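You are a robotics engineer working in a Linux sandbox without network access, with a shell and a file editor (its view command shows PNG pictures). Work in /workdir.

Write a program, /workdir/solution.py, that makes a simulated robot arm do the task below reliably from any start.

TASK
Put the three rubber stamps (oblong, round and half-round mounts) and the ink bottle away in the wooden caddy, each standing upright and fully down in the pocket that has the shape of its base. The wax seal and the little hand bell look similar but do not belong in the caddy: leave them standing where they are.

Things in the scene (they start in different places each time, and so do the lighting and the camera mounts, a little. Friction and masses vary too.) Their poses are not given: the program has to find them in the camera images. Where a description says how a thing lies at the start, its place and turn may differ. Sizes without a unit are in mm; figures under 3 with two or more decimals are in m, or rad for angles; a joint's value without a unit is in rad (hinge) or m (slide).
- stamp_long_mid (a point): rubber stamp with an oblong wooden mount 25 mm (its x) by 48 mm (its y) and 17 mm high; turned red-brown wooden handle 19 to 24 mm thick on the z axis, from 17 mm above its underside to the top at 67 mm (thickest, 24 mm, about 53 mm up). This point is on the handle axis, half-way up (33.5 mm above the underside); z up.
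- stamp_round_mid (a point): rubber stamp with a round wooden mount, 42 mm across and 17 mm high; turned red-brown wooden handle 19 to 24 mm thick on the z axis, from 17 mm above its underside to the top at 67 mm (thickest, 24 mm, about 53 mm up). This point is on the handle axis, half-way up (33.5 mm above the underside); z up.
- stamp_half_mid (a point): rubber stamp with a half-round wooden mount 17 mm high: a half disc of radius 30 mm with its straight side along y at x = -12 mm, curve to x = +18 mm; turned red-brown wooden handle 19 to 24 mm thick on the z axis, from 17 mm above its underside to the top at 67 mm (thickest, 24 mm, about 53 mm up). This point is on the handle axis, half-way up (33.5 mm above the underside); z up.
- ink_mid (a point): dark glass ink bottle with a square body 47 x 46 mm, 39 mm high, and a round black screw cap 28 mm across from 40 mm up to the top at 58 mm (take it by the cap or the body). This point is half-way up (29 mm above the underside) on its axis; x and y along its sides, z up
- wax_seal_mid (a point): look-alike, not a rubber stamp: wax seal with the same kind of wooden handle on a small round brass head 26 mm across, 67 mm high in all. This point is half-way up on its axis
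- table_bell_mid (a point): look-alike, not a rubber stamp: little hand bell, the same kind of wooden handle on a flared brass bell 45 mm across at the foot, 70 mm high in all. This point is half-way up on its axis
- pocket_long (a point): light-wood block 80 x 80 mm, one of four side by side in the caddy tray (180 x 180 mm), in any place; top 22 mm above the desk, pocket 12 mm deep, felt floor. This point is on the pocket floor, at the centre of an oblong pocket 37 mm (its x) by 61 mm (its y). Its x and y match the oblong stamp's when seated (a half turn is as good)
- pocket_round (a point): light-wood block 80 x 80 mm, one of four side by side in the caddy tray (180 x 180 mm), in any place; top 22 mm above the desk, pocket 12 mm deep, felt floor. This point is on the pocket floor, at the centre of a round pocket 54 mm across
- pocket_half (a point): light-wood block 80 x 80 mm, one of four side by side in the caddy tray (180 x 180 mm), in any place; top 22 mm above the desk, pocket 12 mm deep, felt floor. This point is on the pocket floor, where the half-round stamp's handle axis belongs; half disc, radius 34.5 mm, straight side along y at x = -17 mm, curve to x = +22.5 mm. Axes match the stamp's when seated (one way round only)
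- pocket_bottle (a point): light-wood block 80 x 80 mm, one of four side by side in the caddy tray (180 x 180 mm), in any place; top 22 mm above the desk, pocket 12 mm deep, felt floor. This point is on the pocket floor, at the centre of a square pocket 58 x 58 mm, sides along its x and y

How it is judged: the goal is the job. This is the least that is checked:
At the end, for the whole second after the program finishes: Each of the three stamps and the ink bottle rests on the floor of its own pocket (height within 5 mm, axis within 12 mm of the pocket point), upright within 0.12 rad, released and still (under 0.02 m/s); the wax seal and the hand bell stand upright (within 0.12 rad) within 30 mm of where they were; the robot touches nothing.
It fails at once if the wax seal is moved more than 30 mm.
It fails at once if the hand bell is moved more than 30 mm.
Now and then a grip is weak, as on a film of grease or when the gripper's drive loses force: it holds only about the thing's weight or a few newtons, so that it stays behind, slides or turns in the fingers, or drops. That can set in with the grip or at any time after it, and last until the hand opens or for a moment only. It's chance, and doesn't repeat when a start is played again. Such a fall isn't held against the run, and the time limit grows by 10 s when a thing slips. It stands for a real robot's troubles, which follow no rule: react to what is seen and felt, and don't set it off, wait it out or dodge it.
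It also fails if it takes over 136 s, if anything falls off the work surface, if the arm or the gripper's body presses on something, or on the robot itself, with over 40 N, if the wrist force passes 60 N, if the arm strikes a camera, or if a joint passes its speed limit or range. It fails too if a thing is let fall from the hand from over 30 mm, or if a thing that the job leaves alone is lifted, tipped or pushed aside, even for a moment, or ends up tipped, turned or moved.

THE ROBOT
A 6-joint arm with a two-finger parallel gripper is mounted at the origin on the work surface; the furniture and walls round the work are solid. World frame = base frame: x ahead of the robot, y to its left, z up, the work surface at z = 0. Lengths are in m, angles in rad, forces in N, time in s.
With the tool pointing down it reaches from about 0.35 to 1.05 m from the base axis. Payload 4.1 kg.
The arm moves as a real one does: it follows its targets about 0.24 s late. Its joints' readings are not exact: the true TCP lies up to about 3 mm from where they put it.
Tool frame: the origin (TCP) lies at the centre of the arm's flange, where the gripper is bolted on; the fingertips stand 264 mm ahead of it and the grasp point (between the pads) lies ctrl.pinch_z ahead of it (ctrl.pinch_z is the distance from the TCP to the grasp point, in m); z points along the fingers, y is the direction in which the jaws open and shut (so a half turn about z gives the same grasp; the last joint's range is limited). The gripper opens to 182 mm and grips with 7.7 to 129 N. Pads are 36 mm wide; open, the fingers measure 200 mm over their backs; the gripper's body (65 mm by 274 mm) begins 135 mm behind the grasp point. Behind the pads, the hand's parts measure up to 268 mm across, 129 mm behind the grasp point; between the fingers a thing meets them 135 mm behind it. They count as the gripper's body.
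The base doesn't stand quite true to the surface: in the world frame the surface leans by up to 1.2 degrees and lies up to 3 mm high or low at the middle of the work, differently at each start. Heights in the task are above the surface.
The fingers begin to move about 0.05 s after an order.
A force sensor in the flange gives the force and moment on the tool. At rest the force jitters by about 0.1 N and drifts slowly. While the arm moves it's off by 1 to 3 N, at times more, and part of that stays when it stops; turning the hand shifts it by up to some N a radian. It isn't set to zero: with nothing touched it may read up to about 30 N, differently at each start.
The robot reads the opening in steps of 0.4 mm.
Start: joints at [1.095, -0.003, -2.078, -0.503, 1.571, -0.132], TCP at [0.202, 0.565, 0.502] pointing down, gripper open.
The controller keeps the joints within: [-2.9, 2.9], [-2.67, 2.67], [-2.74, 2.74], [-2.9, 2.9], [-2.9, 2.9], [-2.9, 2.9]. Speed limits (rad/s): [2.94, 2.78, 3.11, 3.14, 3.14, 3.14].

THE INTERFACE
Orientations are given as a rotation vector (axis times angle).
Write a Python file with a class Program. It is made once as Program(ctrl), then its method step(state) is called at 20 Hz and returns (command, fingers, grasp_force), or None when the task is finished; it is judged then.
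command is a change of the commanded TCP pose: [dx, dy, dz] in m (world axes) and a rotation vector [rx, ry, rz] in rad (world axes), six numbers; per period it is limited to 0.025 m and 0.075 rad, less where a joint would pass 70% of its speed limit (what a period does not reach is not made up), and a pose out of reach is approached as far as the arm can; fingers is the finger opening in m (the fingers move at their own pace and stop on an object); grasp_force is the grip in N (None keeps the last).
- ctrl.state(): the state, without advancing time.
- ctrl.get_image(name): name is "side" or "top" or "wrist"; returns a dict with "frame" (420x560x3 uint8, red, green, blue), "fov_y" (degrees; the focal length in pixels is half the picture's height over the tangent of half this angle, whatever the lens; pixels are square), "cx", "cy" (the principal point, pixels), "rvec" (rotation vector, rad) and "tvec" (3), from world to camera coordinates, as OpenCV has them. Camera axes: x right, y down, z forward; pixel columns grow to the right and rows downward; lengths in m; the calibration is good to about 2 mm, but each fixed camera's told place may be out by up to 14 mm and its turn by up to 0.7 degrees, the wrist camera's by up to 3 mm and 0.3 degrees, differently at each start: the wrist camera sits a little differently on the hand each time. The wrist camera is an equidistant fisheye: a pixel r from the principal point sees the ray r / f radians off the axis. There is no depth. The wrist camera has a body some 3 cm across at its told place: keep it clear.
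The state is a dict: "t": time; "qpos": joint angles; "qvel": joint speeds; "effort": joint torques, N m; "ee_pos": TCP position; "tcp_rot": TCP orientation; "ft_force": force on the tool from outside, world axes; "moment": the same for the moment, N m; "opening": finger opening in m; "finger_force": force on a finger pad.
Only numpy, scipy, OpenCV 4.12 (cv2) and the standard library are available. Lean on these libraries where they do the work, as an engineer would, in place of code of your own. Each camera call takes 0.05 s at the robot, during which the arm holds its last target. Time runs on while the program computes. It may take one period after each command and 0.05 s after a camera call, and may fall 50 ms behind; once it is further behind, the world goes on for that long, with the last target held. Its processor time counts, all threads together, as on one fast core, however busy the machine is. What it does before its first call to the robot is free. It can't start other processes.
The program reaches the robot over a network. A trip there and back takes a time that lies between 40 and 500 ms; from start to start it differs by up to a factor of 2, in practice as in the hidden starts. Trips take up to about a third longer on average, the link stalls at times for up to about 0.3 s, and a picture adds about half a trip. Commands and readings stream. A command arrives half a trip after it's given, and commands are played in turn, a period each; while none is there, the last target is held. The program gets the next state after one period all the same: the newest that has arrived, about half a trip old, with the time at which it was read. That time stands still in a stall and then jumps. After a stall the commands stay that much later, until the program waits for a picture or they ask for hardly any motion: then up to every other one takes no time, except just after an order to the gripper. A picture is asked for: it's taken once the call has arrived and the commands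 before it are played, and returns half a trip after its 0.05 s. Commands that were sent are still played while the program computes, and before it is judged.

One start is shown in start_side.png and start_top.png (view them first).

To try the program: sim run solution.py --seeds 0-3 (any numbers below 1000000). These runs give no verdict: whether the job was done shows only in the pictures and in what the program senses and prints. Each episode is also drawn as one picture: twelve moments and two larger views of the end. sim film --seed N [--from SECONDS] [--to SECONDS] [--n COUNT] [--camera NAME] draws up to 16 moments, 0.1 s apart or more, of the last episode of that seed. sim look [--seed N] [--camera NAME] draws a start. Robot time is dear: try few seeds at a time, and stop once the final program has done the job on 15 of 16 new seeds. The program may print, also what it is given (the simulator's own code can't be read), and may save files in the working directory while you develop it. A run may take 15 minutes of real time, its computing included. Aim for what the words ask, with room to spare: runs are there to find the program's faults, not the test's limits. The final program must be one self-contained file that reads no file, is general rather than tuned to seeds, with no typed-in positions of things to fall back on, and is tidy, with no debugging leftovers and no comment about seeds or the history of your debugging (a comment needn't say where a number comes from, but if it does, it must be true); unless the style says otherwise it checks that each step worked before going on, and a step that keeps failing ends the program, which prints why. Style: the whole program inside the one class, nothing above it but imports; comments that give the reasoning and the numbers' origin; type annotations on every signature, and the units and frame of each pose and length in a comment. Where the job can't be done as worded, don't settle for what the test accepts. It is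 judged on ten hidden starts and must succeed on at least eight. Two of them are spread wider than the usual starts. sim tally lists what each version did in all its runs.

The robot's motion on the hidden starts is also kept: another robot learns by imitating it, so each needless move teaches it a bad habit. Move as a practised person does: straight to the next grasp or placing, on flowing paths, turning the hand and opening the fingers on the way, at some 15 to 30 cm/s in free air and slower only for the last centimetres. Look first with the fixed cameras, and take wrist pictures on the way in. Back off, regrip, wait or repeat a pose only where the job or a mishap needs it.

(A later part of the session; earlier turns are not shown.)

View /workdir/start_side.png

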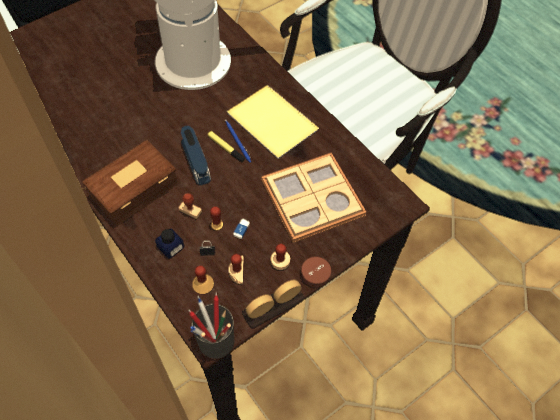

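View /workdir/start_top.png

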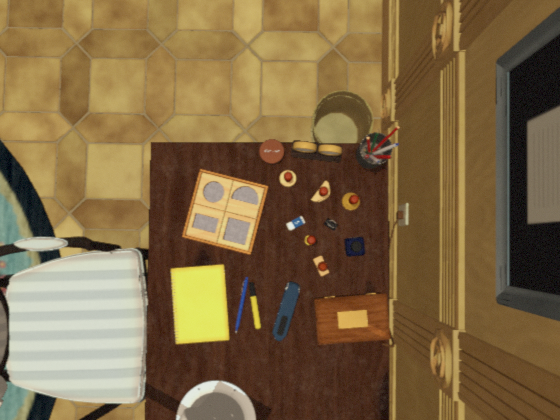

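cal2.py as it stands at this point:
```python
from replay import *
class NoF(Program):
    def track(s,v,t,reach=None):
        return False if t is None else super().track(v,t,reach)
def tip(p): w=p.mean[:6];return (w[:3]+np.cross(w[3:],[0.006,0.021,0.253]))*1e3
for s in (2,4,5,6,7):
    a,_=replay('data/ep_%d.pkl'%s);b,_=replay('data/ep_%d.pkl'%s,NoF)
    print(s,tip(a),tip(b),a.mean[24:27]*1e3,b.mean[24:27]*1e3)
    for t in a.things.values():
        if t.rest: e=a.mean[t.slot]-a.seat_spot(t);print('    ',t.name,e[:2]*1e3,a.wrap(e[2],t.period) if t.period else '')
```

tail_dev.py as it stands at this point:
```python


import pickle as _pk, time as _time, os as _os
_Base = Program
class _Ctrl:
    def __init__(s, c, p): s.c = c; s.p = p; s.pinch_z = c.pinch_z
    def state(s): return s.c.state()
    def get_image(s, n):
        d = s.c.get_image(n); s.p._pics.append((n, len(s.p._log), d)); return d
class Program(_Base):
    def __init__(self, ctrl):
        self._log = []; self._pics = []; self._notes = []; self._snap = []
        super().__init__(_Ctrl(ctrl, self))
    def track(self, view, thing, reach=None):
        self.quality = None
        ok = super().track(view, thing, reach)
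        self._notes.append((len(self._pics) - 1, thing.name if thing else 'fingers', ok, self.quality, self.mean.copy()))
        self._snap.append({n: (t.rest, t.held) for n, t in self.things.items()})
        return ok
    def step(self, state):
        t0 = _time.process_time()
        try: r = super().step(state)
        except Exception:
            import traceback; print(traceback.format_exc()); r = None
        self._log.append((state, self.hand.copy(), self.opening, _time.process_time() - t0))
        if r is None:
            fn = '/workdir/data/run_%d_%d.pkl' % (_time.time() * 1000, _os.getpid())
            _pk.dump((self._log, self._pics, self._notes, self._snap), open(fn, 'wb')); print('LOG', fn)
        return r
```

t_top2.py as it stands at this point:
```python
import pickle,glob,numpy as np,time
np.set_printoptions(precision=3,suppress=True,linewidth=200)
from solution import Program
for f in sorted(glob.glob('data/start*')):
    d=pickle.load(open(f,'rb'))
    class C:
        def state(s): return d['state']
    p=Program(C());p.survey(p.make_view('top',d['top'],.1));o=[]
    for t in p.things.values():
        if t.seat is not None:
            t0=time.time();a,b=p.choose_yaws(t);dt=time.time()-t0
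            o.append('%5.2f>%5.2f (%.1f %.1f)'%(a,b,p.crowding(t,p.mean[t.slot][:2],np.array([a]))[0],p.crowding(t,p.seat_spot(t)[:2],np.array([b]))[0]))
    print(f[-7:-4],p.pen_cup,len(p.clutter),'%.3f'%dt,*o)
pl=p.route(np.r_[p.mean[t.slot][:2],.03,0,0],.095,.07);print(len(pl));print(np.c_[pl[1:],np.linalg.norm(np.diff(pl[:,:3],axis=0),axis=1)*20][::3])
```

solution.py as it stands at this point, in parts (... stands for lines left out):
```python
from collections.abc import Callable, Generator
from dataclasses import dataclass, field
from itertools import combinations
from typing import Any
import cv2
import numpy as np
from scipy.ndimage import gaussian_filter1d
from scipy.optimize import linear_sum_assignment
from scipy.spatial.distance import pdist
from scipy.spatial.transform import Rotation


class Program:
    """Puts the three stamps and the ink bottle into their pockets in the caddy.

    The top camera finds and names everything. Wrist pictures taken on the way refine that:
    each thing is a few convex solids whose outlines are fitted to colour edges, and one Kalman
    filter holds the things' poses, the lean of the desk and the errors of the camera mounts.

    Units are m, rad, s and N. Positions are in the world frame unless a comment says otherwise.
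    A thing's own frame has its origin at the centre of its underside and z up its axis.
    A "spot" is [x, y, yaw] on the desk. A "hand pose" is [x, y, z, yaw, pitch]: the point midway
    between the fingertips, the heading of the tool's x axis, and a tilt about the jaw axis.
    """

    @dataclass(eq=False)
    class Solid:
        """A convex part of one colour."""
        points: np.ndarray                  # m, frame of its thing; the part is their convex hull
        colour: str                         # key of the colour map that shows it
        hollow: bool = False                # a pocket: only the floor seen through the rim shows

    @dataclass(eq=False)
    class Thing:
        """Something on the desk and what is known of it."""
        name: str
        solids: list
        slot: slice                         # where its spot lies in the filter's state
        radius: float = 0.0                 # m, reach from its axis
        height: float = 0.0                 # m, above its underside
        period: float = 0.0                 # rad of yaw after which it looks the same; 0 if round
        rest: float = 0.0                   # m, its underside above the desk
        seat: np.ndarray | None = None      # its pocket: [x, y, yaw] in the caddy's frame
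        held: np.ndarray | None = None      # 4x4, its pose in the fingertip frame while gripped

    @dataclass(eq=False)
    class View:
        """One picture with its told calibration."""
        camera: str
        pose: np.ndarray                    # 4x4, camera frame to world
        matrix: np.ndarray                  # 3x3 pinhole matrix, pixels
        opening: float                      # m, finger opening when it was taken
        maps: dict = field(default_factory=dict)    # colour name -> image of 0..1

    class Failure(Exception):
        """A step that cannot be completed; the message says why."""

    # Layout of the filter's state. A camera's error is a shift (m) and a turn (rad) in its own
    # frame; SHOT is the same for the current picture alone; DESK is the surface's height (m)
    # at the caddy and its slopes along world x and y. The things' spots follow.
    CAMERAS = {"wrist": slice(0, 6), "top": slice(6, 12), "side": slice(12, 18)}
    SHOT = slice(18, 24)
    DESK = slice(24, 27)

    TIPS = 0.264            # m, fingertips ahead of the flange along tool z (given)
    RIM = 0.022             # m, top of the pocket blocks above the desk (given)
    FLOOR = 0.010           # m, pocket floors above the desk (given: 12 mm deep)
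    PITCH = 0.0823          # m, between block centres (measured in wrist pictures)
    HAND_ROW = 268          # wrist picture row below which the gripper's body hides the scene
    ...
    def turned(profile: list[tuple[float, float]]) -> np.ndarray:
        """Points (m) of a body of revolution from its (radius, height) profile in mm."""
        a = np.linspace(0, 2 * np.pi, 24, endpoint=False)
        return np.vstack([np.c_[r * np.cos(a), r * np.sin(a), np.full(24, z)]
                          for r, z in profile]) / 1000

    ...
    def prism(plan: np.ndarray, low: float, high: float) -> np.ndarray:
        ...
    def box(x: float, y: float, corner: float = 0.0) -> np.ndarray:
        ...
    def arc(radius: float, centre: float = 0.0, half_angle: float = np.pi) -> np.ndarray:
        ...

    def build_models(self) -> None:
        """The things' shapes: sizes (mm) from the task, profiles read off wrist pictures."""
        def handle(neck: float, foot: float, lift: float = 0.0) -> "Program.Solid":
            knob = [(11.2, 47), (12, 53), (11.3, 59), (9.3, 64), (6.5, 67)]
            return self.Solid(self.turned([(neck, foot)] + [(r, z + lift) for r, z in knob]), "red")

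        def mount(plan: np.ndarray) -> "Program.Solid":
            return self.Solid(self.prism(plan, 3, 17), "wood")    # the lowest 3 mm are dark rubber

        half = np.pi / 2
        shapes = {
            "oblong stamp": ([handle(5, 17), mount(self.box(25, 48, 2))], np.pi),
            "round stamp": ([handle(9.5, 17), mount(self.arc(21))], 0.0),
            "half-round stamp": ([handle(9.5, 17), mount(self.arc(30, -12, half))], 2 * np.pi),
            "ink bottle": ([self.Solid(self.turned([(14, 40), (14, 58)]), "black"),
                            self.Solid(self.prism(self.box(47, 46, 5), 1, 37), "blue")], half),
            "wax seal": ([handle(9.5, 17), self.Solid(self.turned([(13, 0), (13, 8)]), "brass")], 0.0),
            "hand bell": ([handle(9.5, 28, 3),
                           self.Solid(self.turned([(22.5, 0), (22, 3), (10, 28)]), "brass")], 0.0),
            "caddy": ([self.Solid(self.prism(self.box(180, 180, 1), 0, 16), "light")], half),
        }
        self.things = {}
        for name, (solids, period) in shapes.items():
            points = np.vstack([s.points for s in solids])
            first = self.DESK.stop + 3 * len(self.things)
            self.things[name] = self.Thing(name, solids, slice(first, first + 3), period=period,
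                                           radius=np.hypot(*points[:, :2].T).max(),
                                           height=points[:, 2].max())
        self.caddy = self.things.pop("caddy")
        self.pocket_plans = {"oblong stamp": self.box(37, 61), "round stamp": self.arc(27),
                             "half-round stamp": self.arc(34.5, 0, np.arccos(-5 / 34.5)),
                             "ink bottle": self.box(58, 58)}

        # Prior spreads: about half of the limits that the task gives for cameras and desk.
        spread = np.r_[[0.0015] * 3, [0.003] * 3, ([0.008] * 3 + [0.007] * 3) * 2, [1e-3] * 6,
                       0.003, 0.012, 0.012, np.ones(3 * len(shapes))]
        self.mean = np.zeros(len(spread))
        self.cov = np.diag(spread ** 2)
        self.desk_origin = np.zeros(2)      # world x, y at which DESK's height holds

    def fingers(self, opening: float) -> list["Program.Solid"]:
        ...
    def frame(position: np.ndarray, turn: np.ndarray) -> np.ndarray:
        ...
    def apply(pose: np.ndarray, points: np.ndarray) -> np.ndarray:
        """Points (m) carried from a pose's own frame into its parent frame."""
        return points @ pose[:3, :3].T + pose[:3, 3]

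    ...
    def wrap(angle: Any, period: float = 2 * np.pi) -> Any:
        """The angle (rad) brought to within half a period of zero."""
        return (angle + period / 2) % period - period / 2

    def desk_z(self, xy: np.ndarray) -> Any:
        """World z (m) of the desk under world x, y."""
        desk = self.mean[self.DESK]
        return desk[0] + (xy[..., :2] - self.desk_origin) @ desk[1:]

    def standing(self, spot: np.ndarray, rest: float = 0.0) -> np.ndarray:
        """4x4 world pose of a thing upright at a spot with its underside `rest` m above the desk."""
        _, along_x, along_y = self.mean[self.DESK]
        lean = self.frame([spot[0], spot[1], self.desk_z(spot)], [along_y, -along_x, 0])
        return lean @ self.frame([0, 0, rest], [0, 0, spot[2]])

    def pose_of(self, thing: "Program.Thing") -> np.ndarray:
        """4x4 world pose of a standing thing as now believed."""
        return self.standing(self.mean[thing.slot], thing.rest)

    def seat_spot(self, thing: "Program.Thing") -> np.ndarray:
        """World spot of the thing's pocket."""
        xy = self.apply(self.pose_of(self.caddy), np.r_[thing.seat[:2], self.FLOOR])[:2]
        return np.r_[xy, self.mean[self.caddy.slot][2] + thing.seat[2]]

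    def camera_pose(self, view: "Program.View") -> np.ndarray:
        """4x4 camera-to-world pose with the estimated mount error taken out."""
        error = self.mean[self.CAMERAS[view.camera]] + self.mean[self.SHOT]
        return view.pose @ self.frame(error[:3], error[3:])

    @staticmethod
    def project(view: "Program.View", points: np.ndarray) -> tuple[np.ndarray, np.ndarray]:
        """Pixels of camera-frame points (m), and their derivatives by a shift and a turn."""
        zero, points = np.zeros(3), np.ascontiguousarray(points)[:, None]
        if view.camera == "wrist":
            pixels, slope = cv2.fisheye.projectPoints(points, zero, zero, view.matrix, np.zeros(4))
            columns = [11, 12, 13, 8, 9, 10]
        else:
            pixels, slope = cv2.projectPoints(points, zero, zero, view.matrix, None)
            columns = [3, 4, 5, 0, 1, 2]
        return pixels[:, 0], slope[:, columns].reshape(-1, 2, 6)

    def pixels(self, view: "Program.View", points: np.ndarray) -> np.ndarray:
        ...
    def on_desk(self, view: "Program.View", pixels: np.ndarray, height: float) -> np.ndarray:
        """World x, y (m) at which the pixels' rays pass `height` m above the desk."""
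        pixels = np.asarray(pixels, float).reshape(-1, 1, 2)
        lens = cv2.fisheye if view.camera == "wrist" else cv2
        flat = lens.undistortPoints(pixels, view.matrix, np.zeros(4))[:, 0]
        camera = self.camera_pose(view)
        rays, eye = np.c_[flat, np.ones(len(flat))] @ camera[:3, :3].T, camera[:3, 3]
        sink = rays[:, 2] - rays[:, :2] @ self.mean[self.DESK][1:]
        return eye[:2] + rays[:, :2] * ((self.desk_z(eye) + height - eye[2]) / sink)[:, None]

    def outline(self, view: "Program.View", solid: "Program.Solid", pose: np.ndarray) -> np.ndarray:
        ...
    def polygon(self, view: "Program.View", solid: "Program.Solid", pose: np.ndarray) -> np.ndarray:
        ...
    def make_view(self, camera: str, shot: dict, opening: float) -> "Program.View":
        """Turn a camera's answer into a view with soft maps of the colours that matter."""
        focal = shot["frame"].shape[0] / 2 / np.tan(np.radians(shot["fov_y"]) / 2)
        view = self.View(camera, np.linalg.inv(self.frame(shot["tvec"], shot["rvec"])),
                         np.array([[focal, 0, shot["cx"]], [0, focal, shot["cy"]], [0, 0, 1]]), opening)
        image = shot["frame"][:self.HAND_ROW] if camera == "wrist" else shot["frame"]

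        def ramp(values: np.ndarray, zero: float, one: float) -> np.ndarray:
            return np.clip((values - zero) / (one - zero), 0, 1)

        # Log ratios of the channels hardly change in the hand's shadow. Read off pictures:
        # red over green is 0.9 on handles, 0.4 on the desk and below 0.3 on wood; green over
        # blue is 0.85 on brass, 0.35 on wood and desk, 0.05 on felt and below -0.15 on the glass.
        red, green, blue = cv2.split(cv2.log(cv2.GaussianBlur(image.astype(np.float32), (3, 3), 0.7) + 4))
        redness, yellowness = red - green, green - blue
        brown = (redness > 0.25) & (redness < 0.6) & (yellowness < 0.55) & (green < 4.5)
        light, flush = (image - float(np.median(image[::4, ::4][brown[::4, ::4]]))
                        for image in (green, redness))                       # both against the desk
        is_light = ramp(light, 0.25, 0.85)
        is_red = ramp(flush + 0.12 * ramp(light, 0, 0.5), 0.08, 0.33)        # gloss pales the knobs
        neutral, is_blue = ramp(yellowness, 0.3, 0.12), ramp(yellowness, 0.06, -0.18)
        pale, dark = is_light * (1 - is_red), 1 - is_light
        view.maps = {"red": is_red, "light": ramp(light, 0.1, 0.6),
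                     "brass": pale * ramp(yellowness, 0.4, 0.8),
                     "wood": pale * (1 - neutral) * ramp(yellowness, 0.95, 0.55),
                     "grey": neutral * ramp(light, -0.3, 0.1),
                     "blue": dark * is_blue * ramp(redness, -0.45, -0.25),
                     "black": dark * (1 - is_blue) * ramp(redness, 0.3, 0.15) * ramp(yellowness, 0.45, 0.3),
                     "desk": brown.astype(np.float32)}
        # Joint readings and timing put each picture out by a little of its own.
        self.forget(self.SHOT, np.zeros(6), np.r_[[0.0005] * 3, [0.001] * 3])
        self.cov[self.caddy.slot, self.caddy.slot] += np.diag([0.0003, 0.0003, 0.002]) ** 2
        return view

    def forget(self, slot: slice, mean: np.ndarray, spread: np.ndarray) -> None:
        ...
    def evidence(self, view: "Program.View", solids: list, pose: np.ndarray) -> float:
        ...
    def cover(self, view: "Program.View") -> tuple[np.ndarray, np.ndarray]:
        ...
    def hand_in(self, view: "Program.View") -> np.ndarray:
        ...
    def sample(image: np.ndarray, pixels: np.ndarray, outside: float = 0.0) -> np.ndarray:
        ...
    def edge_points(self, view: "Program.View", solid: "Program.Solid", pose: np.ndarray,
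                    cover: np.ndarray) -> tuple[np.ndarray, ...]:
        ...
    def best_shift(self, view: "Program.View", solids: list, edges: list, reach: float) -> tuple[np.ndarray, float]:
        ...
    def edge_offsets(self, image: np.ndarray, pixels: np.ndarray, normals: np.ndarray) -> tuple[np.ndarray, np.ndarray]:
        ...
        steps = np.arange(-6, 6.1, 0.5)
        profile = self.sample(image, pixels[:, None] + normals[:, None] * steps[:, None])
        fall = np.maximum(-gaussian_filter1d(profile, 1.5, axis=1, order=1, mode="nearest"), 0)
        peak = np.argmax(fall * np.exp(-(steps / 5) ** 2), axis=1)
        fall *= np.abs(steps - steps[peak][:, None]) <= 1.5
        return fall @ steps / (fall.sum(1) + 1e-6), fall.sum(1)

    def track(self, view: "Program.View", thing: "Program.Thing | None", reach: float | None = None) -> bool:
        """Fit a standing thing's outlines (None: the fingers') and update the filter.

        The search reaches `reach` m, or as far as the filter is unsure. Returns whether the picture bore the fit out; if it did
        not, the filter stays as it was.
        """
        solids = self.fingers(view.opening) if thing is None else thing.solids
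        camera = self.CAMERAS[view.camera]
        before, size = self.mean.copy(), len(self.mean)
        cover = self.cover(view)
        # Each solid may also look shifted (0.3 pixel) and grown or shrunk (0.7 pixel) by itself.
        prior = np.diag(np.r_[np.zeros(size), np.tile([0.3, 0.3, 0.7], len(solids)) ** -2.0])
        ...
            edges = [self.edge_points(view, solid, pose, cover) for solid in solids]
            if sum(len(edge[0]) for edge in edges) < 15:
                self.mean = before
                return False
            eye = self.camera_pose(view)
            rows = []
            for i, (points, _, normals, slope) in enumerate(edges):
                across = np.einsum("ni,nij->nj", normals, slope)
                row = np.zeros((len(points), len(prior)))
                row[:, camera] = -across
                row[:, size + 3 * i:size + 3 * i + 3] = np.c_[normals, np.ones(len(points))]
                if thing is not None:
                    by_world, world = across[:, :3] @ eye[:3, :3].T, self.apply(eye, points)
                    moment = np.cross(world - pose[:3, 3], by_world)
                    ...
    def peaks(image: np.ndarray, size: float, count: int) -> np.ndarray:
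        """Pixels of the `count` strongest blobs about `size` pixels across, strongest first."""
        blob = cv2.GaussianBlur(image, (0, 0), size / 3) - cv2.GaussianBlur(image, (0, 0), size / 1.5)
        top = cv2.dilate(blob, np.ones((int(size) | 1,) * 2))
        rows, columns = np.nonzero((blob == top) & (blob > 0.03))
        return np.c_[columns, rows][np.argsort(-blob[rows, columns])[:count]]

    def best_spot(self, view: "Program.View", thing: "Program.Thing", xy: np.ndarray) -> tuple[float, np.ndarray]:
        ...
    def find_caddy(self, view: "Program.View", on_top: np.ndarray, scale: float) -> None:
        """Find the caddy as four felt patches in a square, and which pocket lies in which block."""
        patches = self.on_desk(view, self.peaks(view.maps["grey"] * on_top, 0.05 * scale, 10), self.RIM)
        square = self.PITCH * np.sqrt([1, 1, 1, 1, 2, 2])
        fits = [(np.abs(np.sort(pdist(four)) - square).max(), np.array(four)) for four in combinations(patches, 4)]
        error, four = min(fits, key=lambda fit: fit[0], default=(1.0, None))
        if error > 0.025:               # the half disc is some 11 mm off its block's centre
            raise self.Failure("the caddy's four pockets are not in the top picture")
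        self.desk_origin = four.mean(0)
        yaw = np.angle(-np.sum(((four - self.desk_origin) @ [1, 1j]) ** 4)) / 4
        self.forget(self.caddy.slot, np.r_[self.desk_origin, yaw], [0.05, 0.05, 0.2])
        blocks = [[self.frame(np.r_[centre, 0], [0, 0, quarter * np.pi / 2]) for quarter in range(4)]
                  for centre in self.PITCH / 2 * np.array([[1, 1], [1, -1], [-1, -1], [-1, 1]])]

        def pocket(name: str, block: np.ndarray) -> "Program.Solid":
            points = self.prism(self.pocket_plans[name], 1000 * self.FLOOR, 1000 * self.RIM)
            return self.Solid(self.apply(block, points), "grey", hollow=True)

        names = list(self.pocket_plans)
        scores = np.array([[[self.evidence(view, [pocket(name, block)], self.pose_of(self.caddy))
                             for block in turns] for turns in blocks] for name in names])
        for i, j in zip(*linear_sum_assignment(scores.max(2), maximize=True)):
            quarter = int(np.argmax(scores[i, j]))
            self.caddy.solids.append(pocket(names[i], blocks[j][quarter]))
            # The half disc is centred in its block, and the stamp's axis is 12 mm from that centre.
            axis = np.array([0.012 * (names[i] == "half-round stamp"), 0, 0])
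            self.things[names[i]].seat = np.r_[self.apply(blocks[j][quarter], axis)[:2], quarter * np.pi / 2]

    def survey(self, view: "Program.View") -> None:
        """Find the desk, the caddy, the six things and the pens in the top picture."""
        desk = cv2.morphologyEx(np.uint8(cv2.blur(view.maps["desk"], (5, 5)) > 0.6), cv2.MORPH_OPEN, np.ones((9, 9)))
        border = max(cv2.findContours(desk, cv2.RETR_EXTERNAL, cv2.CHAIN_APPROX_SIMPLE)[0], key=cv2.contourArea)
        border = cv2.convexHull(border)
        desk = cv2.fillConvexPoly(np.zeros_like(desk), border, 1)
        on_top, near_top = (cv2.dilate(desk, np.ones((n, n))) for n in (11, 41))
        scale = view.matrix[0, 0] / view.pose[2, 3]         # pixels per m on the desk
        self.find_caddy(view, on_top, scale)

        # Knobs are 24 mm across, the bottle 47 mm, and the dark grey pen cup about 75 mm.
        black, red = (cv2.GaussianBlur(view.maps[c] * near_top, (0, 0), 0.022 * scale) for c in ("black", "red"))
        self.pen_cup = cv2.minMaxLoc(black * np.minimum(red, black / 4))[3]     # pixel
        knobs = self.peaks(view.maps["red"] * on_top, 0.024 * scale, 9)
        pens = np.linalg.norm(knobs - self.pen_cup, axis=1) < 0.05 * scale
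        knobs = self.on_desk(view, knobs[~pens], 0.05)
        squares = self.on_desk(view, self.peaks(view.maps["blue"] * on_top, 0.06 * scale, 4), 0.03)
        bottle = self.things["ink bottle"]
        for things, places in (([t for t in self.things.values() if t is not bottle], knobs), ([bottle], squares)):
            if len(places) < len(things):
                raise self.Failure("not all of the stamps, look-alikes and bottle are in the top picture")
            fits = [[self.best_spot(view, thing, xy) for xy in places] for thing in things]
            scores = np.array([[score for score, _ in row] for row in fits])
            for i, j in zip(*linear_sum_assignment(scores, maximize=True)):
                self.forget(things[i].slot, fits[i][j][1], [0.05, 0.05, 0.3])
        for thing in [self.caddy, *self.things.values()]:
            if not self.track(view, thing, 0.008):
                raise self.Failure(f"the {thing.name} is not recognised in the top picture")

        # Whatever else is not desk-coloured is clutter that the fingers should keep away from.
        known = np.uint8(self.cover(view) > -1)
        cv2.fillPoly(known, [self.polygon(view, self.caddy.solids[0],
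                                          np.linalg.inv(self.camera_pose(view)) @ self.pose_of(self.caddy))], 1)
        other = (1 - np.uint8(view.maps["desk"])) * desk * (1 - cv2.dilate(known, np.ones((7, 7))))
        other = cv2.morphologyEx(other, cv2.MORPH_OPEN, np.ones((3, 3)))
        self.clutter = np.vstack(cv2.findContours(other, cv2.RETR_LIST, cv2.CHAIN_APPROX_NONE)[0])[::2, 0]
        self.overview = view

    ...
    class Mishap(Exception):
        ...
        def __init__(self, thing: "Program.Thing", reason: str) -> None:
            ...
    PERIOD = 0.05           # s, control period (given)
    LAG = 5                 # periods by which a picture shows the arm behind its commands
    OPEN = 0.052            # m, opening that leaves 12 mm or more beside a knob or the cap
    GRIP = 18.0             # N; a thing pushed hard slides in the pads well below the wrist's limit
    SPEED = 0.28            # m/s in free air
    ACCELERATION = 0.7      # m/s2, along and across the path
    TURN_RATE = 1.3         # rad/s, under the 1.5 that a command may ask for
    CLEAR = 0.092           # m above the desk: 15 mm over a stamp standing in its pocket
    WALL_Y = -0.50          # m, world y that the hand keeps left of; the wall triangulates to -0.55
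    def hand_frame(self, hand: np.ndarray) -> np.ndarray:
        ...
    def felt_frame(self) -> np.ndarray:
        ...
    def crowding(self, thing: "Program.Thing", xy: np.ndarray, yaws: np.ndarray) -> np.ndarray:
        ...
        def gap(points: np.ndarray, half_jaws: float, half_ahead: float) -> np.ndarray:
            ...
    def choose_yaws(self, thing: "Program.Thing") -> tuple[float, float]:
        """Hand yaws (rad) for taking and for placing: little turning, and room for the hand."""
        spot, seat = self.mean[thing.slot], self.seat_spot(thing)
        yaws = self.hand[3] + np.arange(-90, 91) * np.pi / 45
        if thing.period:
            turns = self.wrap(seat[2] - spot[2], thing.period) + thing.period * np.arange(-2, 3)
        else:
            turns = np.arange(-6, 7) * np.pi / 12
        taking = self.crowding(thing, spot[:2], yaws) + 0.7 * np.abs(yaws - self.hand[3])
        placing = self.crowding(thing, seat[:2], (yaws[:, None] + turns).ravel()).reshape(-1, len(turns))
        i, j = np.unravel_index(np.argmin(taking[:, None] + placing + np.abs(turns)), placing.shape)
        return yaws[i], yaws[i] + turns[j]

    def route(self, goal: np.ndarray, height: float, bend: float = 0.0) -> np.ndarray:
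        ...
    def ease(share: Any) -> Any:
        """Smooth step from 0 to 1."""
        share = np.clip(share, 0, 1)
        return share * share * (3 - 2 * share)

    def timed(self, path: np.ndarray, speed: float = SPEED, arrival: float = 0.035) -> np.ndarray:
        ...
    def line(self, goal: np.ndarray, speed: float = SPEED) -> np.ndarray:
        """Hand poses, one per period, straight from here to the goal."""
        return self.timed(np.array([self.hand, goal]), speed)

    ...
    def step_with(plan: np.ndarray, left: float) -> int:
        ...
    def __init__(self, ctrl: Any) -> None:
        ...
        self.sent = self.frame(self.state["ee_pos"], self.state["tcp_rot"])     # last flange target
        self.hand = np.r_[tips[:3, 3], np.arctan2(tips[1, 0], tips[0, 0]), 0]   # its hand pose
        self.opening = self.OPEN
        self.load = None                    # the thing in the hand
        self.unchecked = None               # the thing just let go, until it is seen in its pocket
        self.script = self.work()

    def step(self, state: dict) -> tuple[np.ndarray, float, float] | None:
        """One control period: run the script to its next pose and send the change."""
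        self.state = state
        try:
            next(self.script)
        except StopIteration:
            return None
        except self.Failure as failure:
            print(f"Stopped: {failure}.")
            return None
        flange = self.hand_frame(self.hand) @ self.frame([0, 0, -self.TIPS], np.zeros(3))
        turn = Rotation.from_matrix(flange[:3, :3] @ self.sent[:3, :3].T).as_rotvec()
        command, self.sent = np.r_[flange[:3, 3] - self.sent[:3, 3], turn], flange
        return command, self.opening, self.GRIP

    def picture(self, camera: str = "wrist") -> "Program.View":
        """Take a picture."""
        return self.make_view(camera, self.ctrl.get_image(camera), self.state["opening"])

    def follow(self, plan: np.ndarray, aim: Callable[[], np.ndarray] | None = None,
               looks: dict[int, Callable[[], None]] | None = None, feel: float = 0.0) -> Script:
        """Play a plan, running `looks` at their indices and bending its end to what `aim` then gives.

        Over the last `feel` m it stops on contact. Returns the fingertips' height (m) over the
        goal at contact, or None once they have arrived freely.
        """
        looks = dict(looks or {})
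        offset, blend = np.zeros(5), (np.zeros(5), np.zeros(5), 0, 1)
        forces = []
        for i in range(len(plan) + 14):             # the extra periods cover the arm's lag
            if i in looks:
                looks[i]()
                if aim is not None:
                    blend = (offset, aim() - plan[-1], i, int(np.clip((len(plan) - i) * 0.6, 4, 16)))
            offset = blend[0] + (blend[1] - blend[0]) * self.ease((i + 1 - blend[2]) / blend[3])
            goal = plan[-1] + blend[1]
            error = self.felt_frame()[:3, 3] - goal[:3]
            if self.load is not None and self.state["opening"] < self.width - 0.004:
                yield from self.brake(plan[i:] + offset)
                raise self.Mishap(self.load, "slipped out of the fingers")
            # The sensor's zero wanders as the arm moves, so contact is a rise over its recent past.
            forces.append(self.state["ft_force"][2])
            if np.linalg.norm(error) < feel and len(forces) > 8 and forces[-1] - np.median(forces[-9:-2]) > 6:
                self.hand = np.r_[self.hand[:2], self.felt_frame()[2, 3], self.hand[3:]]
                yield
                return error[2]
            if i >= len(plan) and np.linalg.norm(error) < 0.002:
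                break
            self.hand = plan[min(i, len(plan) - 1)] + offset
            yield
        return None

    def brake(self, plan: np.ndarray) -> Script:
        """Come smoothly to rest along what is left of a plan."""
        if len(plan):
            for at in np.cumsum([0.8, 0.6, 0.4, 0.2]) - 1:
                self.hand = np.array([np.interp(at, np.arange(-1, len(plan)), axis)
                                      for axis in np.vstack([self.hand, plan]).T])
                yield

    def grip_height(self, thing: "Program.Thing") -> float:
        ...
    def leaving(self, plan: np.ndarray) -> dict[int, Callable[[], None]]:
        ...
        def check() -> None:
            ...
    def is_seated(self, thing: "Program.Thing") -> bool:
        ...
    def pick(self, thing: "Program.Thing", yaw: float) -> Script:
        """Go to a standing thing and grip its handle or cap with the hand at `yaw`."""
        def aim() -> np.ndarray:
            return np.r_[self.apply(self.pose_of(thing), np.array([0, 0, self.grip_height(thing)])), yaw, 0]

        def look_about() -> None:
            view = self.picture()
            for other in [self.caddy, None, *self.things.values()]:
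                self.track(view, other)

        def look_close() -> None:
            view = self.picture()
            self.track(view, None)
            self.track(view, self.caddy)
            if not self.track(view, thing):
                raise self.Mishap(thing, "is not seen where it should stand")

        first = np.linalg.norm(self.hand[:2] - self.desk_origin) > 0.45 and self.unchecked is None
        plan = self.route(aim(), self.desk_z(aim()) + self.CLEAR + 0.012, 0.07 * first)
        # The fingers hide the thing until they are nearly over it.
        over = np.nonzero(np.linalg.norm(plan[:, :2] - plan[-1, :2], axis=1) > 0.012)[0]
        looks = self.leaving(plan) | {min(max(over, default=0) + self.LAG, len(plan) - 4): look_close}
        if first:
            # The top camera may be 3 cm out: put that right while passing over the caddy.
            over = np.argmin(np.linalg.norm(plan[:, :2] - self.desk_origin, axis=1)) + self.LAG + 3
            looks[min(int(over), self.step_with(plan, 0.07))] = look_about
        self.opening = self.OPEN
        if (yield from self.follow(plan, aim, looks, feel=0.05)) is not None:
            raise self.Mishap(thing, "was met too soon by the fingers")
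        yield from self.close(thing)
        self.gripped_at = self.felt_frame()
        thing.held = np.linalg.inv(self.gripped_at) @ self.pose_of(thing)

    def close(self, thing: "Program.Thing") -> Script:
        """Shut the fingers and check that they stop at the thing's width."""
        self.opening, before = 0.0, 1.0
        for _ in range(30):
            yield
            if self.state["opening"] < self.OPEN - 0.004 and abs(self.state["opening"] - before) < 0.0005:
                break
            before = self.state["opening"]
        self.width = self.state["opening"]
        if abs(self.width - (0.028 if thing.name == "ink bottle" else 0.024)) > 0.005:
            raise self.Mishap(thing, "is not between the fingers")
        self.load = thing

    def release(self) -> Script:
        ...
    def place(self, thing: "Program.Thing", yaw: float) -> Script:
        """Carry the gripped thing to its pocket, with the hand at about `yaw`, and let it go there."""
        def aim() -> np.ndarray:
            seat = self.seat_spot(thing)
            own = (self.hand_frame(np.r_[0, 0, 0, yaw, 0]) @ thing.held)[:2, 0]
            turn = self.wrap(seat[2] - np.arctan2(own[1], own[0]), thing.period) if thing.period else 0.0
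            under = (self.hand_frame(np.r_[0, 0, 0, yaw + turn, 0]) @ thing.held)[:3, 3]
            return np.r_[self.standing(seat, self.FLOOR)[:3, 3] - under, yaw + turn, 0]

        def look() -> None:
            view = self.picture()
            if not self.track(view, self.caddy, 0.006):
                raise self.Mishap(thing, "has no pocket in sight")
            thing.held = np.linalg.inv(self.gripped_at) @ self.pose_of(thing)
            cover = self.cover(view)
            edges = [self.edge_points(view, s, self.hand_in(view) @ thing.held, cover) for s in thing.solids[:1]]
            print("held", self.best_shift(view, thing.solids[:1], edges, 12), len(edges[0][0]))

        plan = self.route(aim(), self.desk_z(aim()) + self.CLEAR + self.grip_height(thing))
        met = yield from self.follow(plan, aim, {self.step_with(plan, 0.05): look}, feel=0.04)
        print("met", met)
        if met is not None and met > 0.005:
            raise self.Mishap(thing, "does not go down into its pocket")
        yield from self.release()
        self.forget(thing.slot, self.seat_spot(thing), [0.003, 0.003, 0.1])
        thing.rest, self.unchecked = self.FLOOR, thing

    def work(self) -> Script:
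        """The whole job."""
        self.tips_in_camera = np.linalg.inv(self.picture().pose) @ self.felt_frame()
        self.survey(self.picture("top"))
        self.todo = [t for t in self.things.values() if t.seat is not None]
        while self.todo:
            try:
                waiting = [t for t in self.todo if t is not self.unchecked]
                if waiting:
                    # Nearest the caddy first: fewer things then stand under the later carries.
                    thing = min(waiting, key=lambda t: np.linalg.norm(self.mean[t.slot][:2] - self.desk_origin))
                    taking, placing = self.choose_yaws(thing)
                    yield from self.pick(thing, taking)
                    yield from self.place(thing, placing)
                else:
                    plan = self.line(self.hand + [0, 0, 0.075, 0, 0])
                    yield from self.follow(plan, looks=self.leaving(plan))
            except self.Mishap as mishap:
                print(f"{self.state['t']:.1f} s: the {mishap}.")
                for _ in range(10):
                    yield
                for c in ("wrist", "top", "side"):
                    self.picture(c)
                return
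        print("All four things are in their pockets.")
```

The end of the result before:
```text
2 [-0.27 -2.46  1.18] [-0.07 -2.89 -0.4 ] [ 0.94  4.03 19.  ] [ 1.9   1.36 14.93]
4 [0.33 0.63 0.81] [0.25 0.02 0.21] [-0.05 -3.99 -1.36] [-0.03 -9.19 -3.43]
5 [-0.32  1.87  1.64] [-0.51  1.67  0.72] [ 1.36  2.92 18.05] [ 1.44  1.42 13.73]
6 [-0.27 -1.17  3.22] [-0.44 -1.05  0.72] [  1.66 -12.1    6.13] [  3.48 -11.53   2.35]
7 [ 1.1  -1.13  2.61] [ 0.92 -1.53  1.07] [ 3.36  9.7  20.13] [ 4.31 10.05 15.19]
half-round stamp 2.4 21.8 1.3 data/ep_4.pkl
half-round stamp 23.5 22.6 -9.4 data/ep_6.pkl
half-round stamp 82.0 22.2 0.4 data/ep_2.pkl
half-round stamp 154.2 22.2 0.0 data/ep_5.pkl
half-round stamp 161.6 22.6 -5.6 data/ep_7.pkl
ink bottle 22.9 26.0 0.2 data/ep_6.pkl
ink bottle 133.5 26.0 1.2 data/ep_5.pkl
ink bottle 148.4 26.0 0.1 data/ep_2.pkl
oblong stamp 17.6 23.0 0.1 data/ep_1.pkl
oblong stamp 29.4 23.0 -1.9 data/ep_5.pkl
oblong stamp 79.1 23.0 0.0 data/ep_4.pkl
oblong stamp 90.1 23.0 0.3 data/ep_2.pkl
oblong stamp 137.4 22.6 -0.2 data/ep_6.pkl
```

```bash
cd /workdir; mkdir -p old; mv part_vision.py part_motion.py old/; cat > solution.py <<'E'
from collections.abc import Callable, Generator
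from dataclasses import dataclass, field
from itertools import combinations, product
from typing import Any

import cv2
import numpy as np
from scipy.ndimage import gaussian_filter1d
from scipy.optimize import linear_sum_assignment
from scipy.spatial.distance import cdist, pdist
from scipy.spatial.transform import Rotation


class Program:
    """Puts the three stamps and the ink bottle into their pockets in the caddy.

    The top camera finds and names everything. Wrist pictures taken on the way refine that:
    each thing is a few convex solids whose outlines are fitted to colour edges, and one Kalman
    filter holds the things' places, the lean of the desk and the errors of the camera mounts.
    A thing that slips or will not go in is found again, stood up if it fell over, and retaken.

    Units are m, rad, s and N. Positions are in the world frame unless a comment says otherwise.
    A "pose" is a 4x4 matrix. A thing's own frame has its origin on its axis at its underside,
    z up the axis. The "tip frame" has the tool's axes and its origin between the fingertips.
    A "spot" is world [x, y, yaw] on the desk. A "hand pose" is [x, y, z, yaw, pitch]: the tip
    frame's origin, the heading of its x axis, and a tilt about the jaw axis (0 points down).
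    """

    @dataclass(eq=False)
    class Solid:
        """A convex part of one colour."""
        points: np.ndarray                  # m, in its thing's frame; the part is their convex hull
        colour: str                         # key of the colour map that shows it
        hollow: bool = False                # a pocket: what shows is the floor seen through the rim

    @dataclass(eq=False)
    class Thing:
        """Something on the desk and what is known of it."""
        name: str
        solids: list                        # the part that is gripped comes first
        slot: slice                         # where its spot lies in the filter's state
        period: float                       # rad of yaw after which it looks the same; 0 if round
        rest: float = 0.0                   # m, its underside above the desk
        seat: np.ndarray | None = None      # its pocket: [x (m), y (m), yaw] in the caddy's frame
        held: np.ndarray | None = None      # its pose in the tip frame while it is gripped
        fallen: np.ndarray | None = None    # its world pose while it is not upright
        lost_at: np.ndarray | None = None   # world x, y (m) at which to look for it, if it is lost
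        mishaps: int = 0

    @dataclass(eq=False)
    class View:
        """One picture with its told calibration."""
        camera: str
        pose: np.ndarray                    # camera frame to world
        matrix: np.ndarray                  # 3x3 camera matrix, pixels
        opening: float                      # m, finger opening when it was taken
        maps: dict = field(default_factory=dict)    # colour name -> image of 0..1

    class Failure(Exception):
        """A step that cannot be completed; the message says why."""

    class Mishap(Exception):
        """Something went wrong with a thing, so that it has to be found and taken again."""

        def __init__(self, thing: "Program.Thing", reason: str) -> None:
            super().__init__(f"the {thing.name} {reason}")
            self.thing = thing

    Script = Generator[None, None, Any]     # a routine that yields once per control period

    # Layout of the filter's state. A camera's error is a shift (m) and a turn (rad) in its own
    # frame; SHOT is the same for the latest picture alone; DESK is the surface's world z (m) at
    # the caddy and its slopes along world x and y. The things' spots follow.
    CAMERAS = {"wrist": slice(0, 6), "top": slice(6, 12)}
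    SHOT = slice(12, 18)
    DESK = slice(18, 21)

    PERIOD = 0.05           # s, control period (given)
    TIPS = 0.264            # m, fingertips ahead of the flange along tool z (given)
    RIM = 0.022             # m, top of the pocket blocks above the desk (given)
    FLOOR = 0.010           # m, pocket floors above the desk (given: 12 mm below the rim)
    PITCH = 0.0823          # m, between block centres (fitted to wrist pictures)
    WALL_Y = -0.50          # m, world y that the hand keeps left of; the wall triangulates to -0.55
    HAND_ROW = 268          # wrist picture row below which the gripper's body hides the scene
    LAG = 5                 # periods by which a picture shows the arm behind its commands (measured)
    OPEN = 0.052            # m, opening that leaves 12 mm or more on each side of a knob or the cap
    GRIP = 16.0             # N: ample, yet a blocked thing slides in the pads before 60 N is reached
    SPEED = 0.28            # m/s in free air
    ACCELERATION = 0.7      # m/s2, along and across the path
    TURN_RATE = 1.3         # rad/s, under the 1.5 that commands may ask for
    CLEAR = 0.095           # m above the desk: 18 mm over a stamp standing in its pocket
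    TRIES = 6               # mishaps with one thing after which the program gives up

    # ------------------------------------------------------------------ interface

    def __init__(self, ctrl: Any) -> None:
        self.ctrl = ctrl
        self.build_models()
        self.state = ctrl.state()
        self.sent = self.frame(self.state["ee_pos"], self.state["tcp_rot"])     # flange target, world
        tips = self.felt_frame()
        self.hand = np.r_[tips[:3, 3], np.arctan2(tips[1, 0], tips[0, 0]), 0]   # commanded hand pose
        self.opening, self.force = self.OPEN, self.GRIP                         # m and N, commanded
        self.load = None                    # the thing in the hand
        self.width = 0.0                    # m, the opening at which it was gripped
        self.unchecked = None               # the thing just let go, until it is seen in its pocket
        self.todo = []                      # the things not yet seen in their pockets
        self.script = self.work()

    def step(self, state: dict) -> tuple[np.ndarray, float, float] | None:
        """One control period: run the script to its next hand pose and send the change."""
        self.state = state
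        try:
            next(self.script)
        except StopIteration:
            return None
        except self.Failure as failure:
            print(f"Stopped: {failure}.")
            return None
        flange = self.hand_frame(self.hand) @ self.frame([0, 0, -self.TIPS])
        turn = Rotation.from_matrix(flange[:3, :3] @ self.sent[:3, :3].T).as_rotvec()
        command, self.sent = np.r_[flange[:3, 3] - self.sent[:3, 3], turn], flange
        return command, self.opening, self.force

    # -------------------------------------------------------------------- the job

    def work(self) -> Script:
        """The whole job."""
        # The arm is still at rest, so this picture's calibration gives the camera's told mount.
        self.tips_in_camera = np.linalg.inv(self.picture().pose) @ self.felt_frame()
        self.survey(self.picture("top"))
        self.todo = [thing for thing in self.things.values() if thing.seat is not None]
        while self.todo:
            try:
                yield from self.next_task()
            except self.Mishap as mishap:
                thing = mishap.thing
                thing.mishaps += 1
                if thing.mishaps >= self.TRIES:
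                    raise self.Failure(f"{mishap}, after {self.TRIES} tries") from None
                print(f"{self.state['t']:.1f} s: {mishap}.")
                dropped = thing is self.load
                thing.lost_at = (self.felt_frame() if dropped else self.pose_of(thing))[:2, 3]
                if dropped and not self.holding():
                    self.let_go()
        print("All four things are in their pockets.")

    def next_task(self) -> Script:
        """Do what is most pressing: the aftermath of a mishap, else the next thing."""
        waiting = [thing for thing in self.todo if thing is not self.unchecked]
        if not waiting:
            plan = self.line(self.hand + [0, 0, 0.075, 0, 0])
            yield from self.follow(plan, looks=self.leaving(plan))
            return
        # Nearest the caddy first: fewer things then stand under the later carries.
        thing = min(waiting, key=lambda t: (t.lost_at is None, -t.mishaps,
                                            np.linalg.norm(self.mean[t.slot][:2] - self.desk_origin)))
        if self.load is not None:
            yield from self.back_out(self.load)
        elif thing.lost_at is not None:
            yield from self.find(thing)
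        elif thing.fallen is not None:
            yield from self.stand_up(thing)
        elif self.is_seated(thing):
            self.todo.remove(thing)
        else:
            taking, placing = self.choose_yaws(thing)
            yield from self.pick(thing, taking)
            yield from self.place(thing, placing)

    def grip_height(self, thing: "Program.Thing") -> float:
        """Fingertips above the thing's underside (m): well down a handle, 5 mm over the bottle's body."""
        return 0.044 if thing is self.bottle else 0.030

    def pick(self, thing: "Program.Thing", yaw: float) -> Script:
        """Go to a standing thing and grip its handle or cap with the hand at `yaw`."""
        def aim() -> np.ndarray:
            return np.r_[self.apply(self.pose_of(thing), np.array([0, 0, self.grip_height(thing)])), yaw, 0]

        def look_about() -> None:
            view = self.picture()
            if not self.track(view, self.caddy):
                raise self.Mishap(thing, "cannot be aimed at, as the wrist camera misses the caddy")
            for other in self.things.values():
                self.track(view, other)

        def look_close() -> None:
            view = self.picture()
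            if first:
                self.track(view, None)
            self.track(view, self.caddy)
            if not self.track(view, thing):
                raise self.Mishap(thing, "is not seen where it should stand")

        # Until the wrist camera has seen the caddy, all places may be out by the top camera's
        # 3 cm. The first path is bowed outward, over the caddy and clear of the arm's inner reach.
        first = self.cov[self.caddy.slot, self.caddy.slot][0, 0] > 0.005 ** 2
        plan = self.route(aim(), self.desk_z(aim()) + self.CLEAR + 0.008, bend=0.07 * first)
        # The fingers hide the thing until they are within about 10 mm of being over it.
        over = int(np.argmax(np.linalg.norm(plan[:, :2] - plan[-1, :2], axis=1) < 0.010))
        looks = {min(over + self.LAG, len(plan) - 3): look_close} | self.leaving(plan)
        if first:
            passing = int(np.argmin(np.linalg.norm(plan[:, :2] - self.desk_origin, axis=1)))
            looks[min(passing + self.LAG + 3, over)] = look_about
        self.opening = self.OPEN
        if (yield from self.follow(plan, aim, looks, feel=0.05)) is not None:
            raise self.Mishap(thing, "was met too soon by the fingers")
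        yield from self.close(thing, 0.028 if thing is self.bottle else 0.024, self.GRIP)
        # Closing can shift a thing by 2 mm and twist it by 0.15 rad, so see how it is really held.
        self.cov[thing.slot, thing.slot] += np.diag([0.0015, 0.0015, 0.1]) ** 2
        view = self.picture()
        self.track(view, thing, reach=0.003)
        thing.held, self.load = np.linalg.inv(self.hand_in(view)) @ self.pose_of(thing), thing

    def place(self, thing: "Program.Thing", yaw: float) -> Script:
        """Carry the gripped thing to its pocket, with the hand at about `yaw`, and let it go there."""
        def aim(above: float = 0.0) -> np.ndarray:
            seat = self.seat_spot(thing)
            heading = (self.hand_frame(np.r_[0, 0, 0, yaw, 0]) @ thing.held)[:2, 0]
            turn = self.wrap(seat[2] - np.arctan2(heading[1], heading[0]), thing.period) if thing.period else 0.0
            underside = (self.hand_frame(np.r_[0, 0, 0, yaw + turn, 0]) @ thing.held)[:3, 3]
            return np.r_[self.standing(seat, self.FLOOR + above)[:3, 3] - underside, yaw + turn, 0]

        hover = self.RIM - self.FLOOR + 0.012               # m over the pocket's floor
        plan = self.route(aim(hover), self.desk_z(aim()) + self.CLEAR + self.grip_height(thing), arrival=0.08)
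        met = yield from self.follow(plan, feel=0.03, wait=False)
        if met is None:
            # Joint friction leaves the hand up to 6 mm short for as long as the commands run on,
            # more than a pocket's play. The moment's rest for this picture lets it catch up.
            view = self.picture()
            self.track(view, self.caddy, reach=0.005)
            if self.check_hold(view, thing):
                yield from self.follow(self.line(aim(hover)), wait=False)
            for _ in range(12):
                if np.linalg.norm(self.felt_frame()[:2, 3] - self.hand[:2]) < 0.003:
                    break
                yield
            met = yield from self.follow(self.line(aim(-0.001), 0.06), feel=0.04)
        if met is not None and self.hand[2] - aim()[2] > 0.005:
            raise self.Mishap(thing, "does not go down into its pocket")
        yield from self.release()
        self.forget(thing.slot, self.seat_spot(thing), [0.003, 0.003, 0.1])
        thing.rest, self.unchecked = self.FLOOR, thing

    def check_hold(self, view: "Program.View", thing: "Program.Thing") -> bool:
        """See whether the gripped thing has slid or turned in the fingers; if so, note how."""
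        hand = self.hand_in(view)
        # A handle can slide 20 mm down the pads, or be pushed 12 mm up them.
        slid = max((hand @ self.frame([0, 0, slide]) @ thing.held for slide in np.arange(-0.012, 0.021, 0.002)),
                   key=lambda pose: self.evidence(view, thing.solids[:1], pose))
        pose, quality = self.refit([view], thing, slid, np.array([0.0005, 0.0005, 0.004, 0.02, 0.02, 0.1]))
        change = np.linalg.inv(hand @ thing.held) @ pose
        twist = abs(np.arctan2(change[1, 0], change[0, 0])) if thing.period else 0.0
        self.last_hold = (round(change[2, 3] * 1000, 1), round(twist, 2), round(quality, 2))
        moved = quality > 0.6 and (abs(change[2, 3]) > 0.004 or twist > 0.1)
        if moved:
            thing.held = np.linalg.inv(hand) @ pose
        return moved

    def leaving(self, plan: np.ndarray) -> dict[int, Callable[[], None]]:
        """The look that checks the last placing, keyed by when the plan has lifted the fingers off."""
        def check() -> None:
            thing, self.unchecked = self.unchecked, None
            view = self.picture()
            self.track(view, self.caddy)
            if not (self.track(view, thing, reach=0.006) and self.is_seated(thing)):
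                raise self.Mishap(thing, "is not seen down in its pocket")
            self.todo.remove(thing)

        if self.unchecked is None:
            return {}
        return {min(int(np.argmax(plan[:, 2] > self.hand[2] + 0.025)) + self.LAG - 1, len(plan) - 1): check}

    def is_seated(self, thing: "Program.Thing") -> bool:
        """Whether the thing, as now believed, stands on the floor of its own pocket."""
        error = self.mean[thing.slot] - self.seat_spot(thing)
        return bool(thing.rest == self.FLOOR and np.hypot(*error[:2]) < 0.009
                    and (not thing.period or abs(self.wrap(error[2], thing.period)) < 0.35))

    # ------------------------------------------------------------------- recovery

    def back_out(self, thing: "Program.Thing") -> Script:
        """Lift a thing that would not go in, and stand it on the desk to be taken afresh."""
        yield from self.follow(self.line(self.hand + [0, 0, 0.03, 0, 0]))
        self.check_hold(self.picture(), thing)
        yield from self.put_down(thing, self.hand[4])

    def find(self, thing: "Program.Thing") -> Script:
        """Find a lost thing again, however it has come to rest."""
        site, thing.fallen, self.opening = thing.lost_at, None, self.OPEN
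        above = max(self.hand[2], self.desk_z(site) + self.CLEAR)
        yield from self.follow(self.line(np.r_[self.hand[:2], above, self.hand[3:]]))
        # Mostly it has just stayed behind, or stands where it was put down.
        self.cov[thing.slot, thing.slot] += np.diag([0.005, 0.005, 0.2]) ** 2
        if thing.mishaps < 3 and thing.rest == 0 and self.track(self.picture(), thing, reach=0.012):
            thing.lost_at = None
            return

        # Otherwise take two pictures from above the pens, far enough apart to give its height.
        around = np.linspace(0, 2 * np.pi, 16, endpoint=False)
        for distance in (0.08, 0.14):
            hands = np.array([[site[0] + distance * np.cos(a), site[1] + distance * np.sin(a),
                               self.desk_z(site) + 0.2, self.hand[3] + turn, 0]
                              for a in around for turn in np.arange(-4, 5) * np.pi / 6])
            # The camera sees what lies ahead along tool x; the gripper's body hides the rest.
            ahead = np.sum((site - hands[:, :2]) * np.c_[np.cos(hands[:, 3]), np.sin(hands[:, 3])], axis=1)
            cost = self.crowding(thing, hands) + 100 * np.maximum(0.3 * distance - ahead, 0)
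            views = []
            for keep_off in (0.0, 1.6 * distance):
                way = np.linalg.norm(hands[:, :2] - self.hand[:2], axis=1)
                goal = hands[np.argmin(cost + way + np.abs(hands[:, 3] - self.hand[3])
                                       + 100 * np.maximum(keep_off - way, 0))]
                yield from self.follow(self.route(goal, goal[2], arrival=0.1))
                views.append(self.picture())
                self.track(views[-1], self.caddy)
            pose = self.search(views, thing)
            if pose is not None:
                break
        else:
            raise self.Failure(f"the {thing.name} cannot be found again")
        thing.lost_at = None
        if pose[2, 2] < np.cos(0.12):
            thing.fallen, self.fallen_views = pose, views
            return
        # Upright, it stands on the desk, on the caddy's blocks, in a pocket, or on something else.
        height = pose[2, 3] - self.desk_z(pose[:2, 3])
        on_caddy = np.abs(self.apply(np.linalg.inv(self.pose_of(self.caddy)), pose[:3, 3])[:2]).max() < 0.09
        levels = np.array([self.FLOOR, self.RIM] if on_caddy else [0.0, max(height, 0.012)])
        thing.rest = levels[np.argmin(np.abs(levels - height))]
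        self.forget(thing.slot, np.r_[pose[:2, 3], np.arctan2(pose[1, 0], pose[0, 0])], [0.003, 0.003, 0.1])
        self.track(views[-1], thing, reach=0.005)

    def search(self, views: list["Program.View"], thing: "Program.Thing") -> np.ndarray | None:
        """World pose of a thing in any attitude from two wrist views, or None if it is not in both."""
        # Its blob: a handle's centre is 46 mm up the axis, that of the bottle's glass 20 mm.
        colour, size, centre = ("blue", 0.055, 0.020) if thing is self.bottle else ("red", 0.03, 0.046)
        rays = []
        for view in views:
            unexplained = cv2.dilate(self.cover(view, thing), np.ones((5, 5))) < -0.5
            pixels = self.peaks(view.maps[colour] * unexplained, size * view.matrix[0, 0] / view.pose[2, 3], 12)
            rays.append(list(zip(self.on_desk(view, pixels, 0.0), self.on_desk(view, pixels, 0.1))))
        middles = []
        for (low_a, high_a), (low_b, high_b) in product(*rays):
            gap, closing = low_a - low_b, (high_a - low_a) - (high_b - low_b)
            share = np.clip(-gap @ closing / (closing @ closing), 0.1, 0.8)
            if np.linalg.norm(gap + share * closing) < 0.01:
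                xy = (low_a + low_b + share * (high_a - low_a + high_b - low_b)) / 2
                middles.append(np.r_[xy, self.desk_z(xy) + 0.1 * share])
        middles.sort(key=lambda middle: np.linalg.norm(middle[:2] - thing.lost_at))

        def score(pose: np.ndarray) -> float:
            return sum(self.evidence(view, thing.solids, pose) for view in views)

        attitudes = Rotation.from_euler("ZYZ", [
            (heading, tilt, spin) for tilt, count in ((0, 1), (0.35, 7), (0.8, 12), (1.25, 16), (1.7, 18))
            for heading in np.linspace(0, 2 * np.pi, count, endpoint=False)
            for spin in np.arange(0, max(thing.period, 0.1), np.pi / (4 if tilt else 8))]).as_rotvec()
        found = []
        for middle in middles[:4]:
            guesses = [self.frame(middle, turn) @ self.frame([0, 0, -centre]) for turn in attitudes]
            for guess in sorted(guesses, key=score)[-8:]:
                pose, quality = self.refit(views, thing, guess, np.array([0.01, 0.01, 0.01, 0.4, 0.4, 0.4]))
                if quality > 0.55 and score(pose) > 0:
                    found.append((quality * score(pose), pose))
            self.last_found = sorted((round(f[0]), round(float(np.arccos(f[1][2, 2])), 2)) for f in found)
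        return max(found, key=lambda fit: fit[0], default=(0, None))[1]

    def stand_up(self, thing: "Program.Thing") -> Script:
        """Grip a tilted or lying thing with the jaws across its axis, and tip it upright."""
        axis = thing.fallen[:3, 2]
        tilt, heading = np.arccos(axis[2]), np.arctan2(axis[1], axis[0])
        # The grip point is `height` m up the axis. A bottle on its side is too heavy for its cap.
        by_body = thing is self.bottle and tilt > 1.0
        height, width = (0.028, 0.047) if by_body else (0.053, 0.028 if thing is self.bottle else 0.024)

        def grasp(yaw: float, lean: float) -> np.ndarray:
            """Hand pose that leans toward the thing's top by `lean` rad, tips 2.5 mm off the ground."""
            pose = thing.fallen
            lowest = min(self.apply(pose, solid.points)[:, 2].min() for solid in thing.solids)
            ground = self.desk_z(pose[:2, 3])
            point = self.apply(pose, np.array([0, 0, height]))
            if lowest - ground < 0.007:                     # the desk's height is known better
                point[2] += ground - lowest
            room = point[2] - (ground if lowest - ground < 0.007 else lowest) - 0.0025
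            # The point lies `deep` behind the tips and `inside` the lower edge of the 36 mm pads.
            deep = min(0.014 if thing is not self.bottle else 0.007, room / (np.cos(lean) + np.sin(lean)))
            inside = min(0.018, (room - deep * np.cos(lean)) / max(np.sin(lean), 1e-3))
            side = np.sign(np.cos(yaw - heading))
            hand = np.r_[point, yaw, -side * lean]
            hand[:3] = self.apply(self.hand_frame(hand), np.array([-side * (0.018 - inside), 0, deep]))
            return hand

        # The more the hand leans now, the less it must lean the other way to stand the thing up.
        choices = list(product(self.hand[3] + self.wrap(heading - self.hand[3], np.pi) + np.pi * np.arange(-1, 2),
                               np.linspace(0, min(tilt, 0.7), 8)))
        cost = self.crowding(thing, np.array([grasp(*choice) for choice in choices]))
        yaw, lean = choices[np.argmin(cost + [0.3 * abs(y - self.hand[3]) - 3 * l for y, l in choices])]

        self.opening = width + 0.022
        ready = grasp(yaw, lean)
        ready[:3] -= 0.06 * self.hand_frame(ready)[:3, 2]
        yield from self.follow(self.route(ready, self.desk_z(ready) + self.CLEAR + 0.03))
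        pose, quality = self.refit([*self.fallen_views, self.picture()], thing, thing.fallen,
                                   np.array([0.004, 0.004, 0.004, 0.1, 0.1, 0.1]))
        if quality < 0.5:
            raise self.Mishap(thing, "has moved since it was found")
        thing.fallen = pose
        met = yield from self.follow(self.line(grasp(yaw, lean), 0.06, arrival=0.015), feel=0.06)
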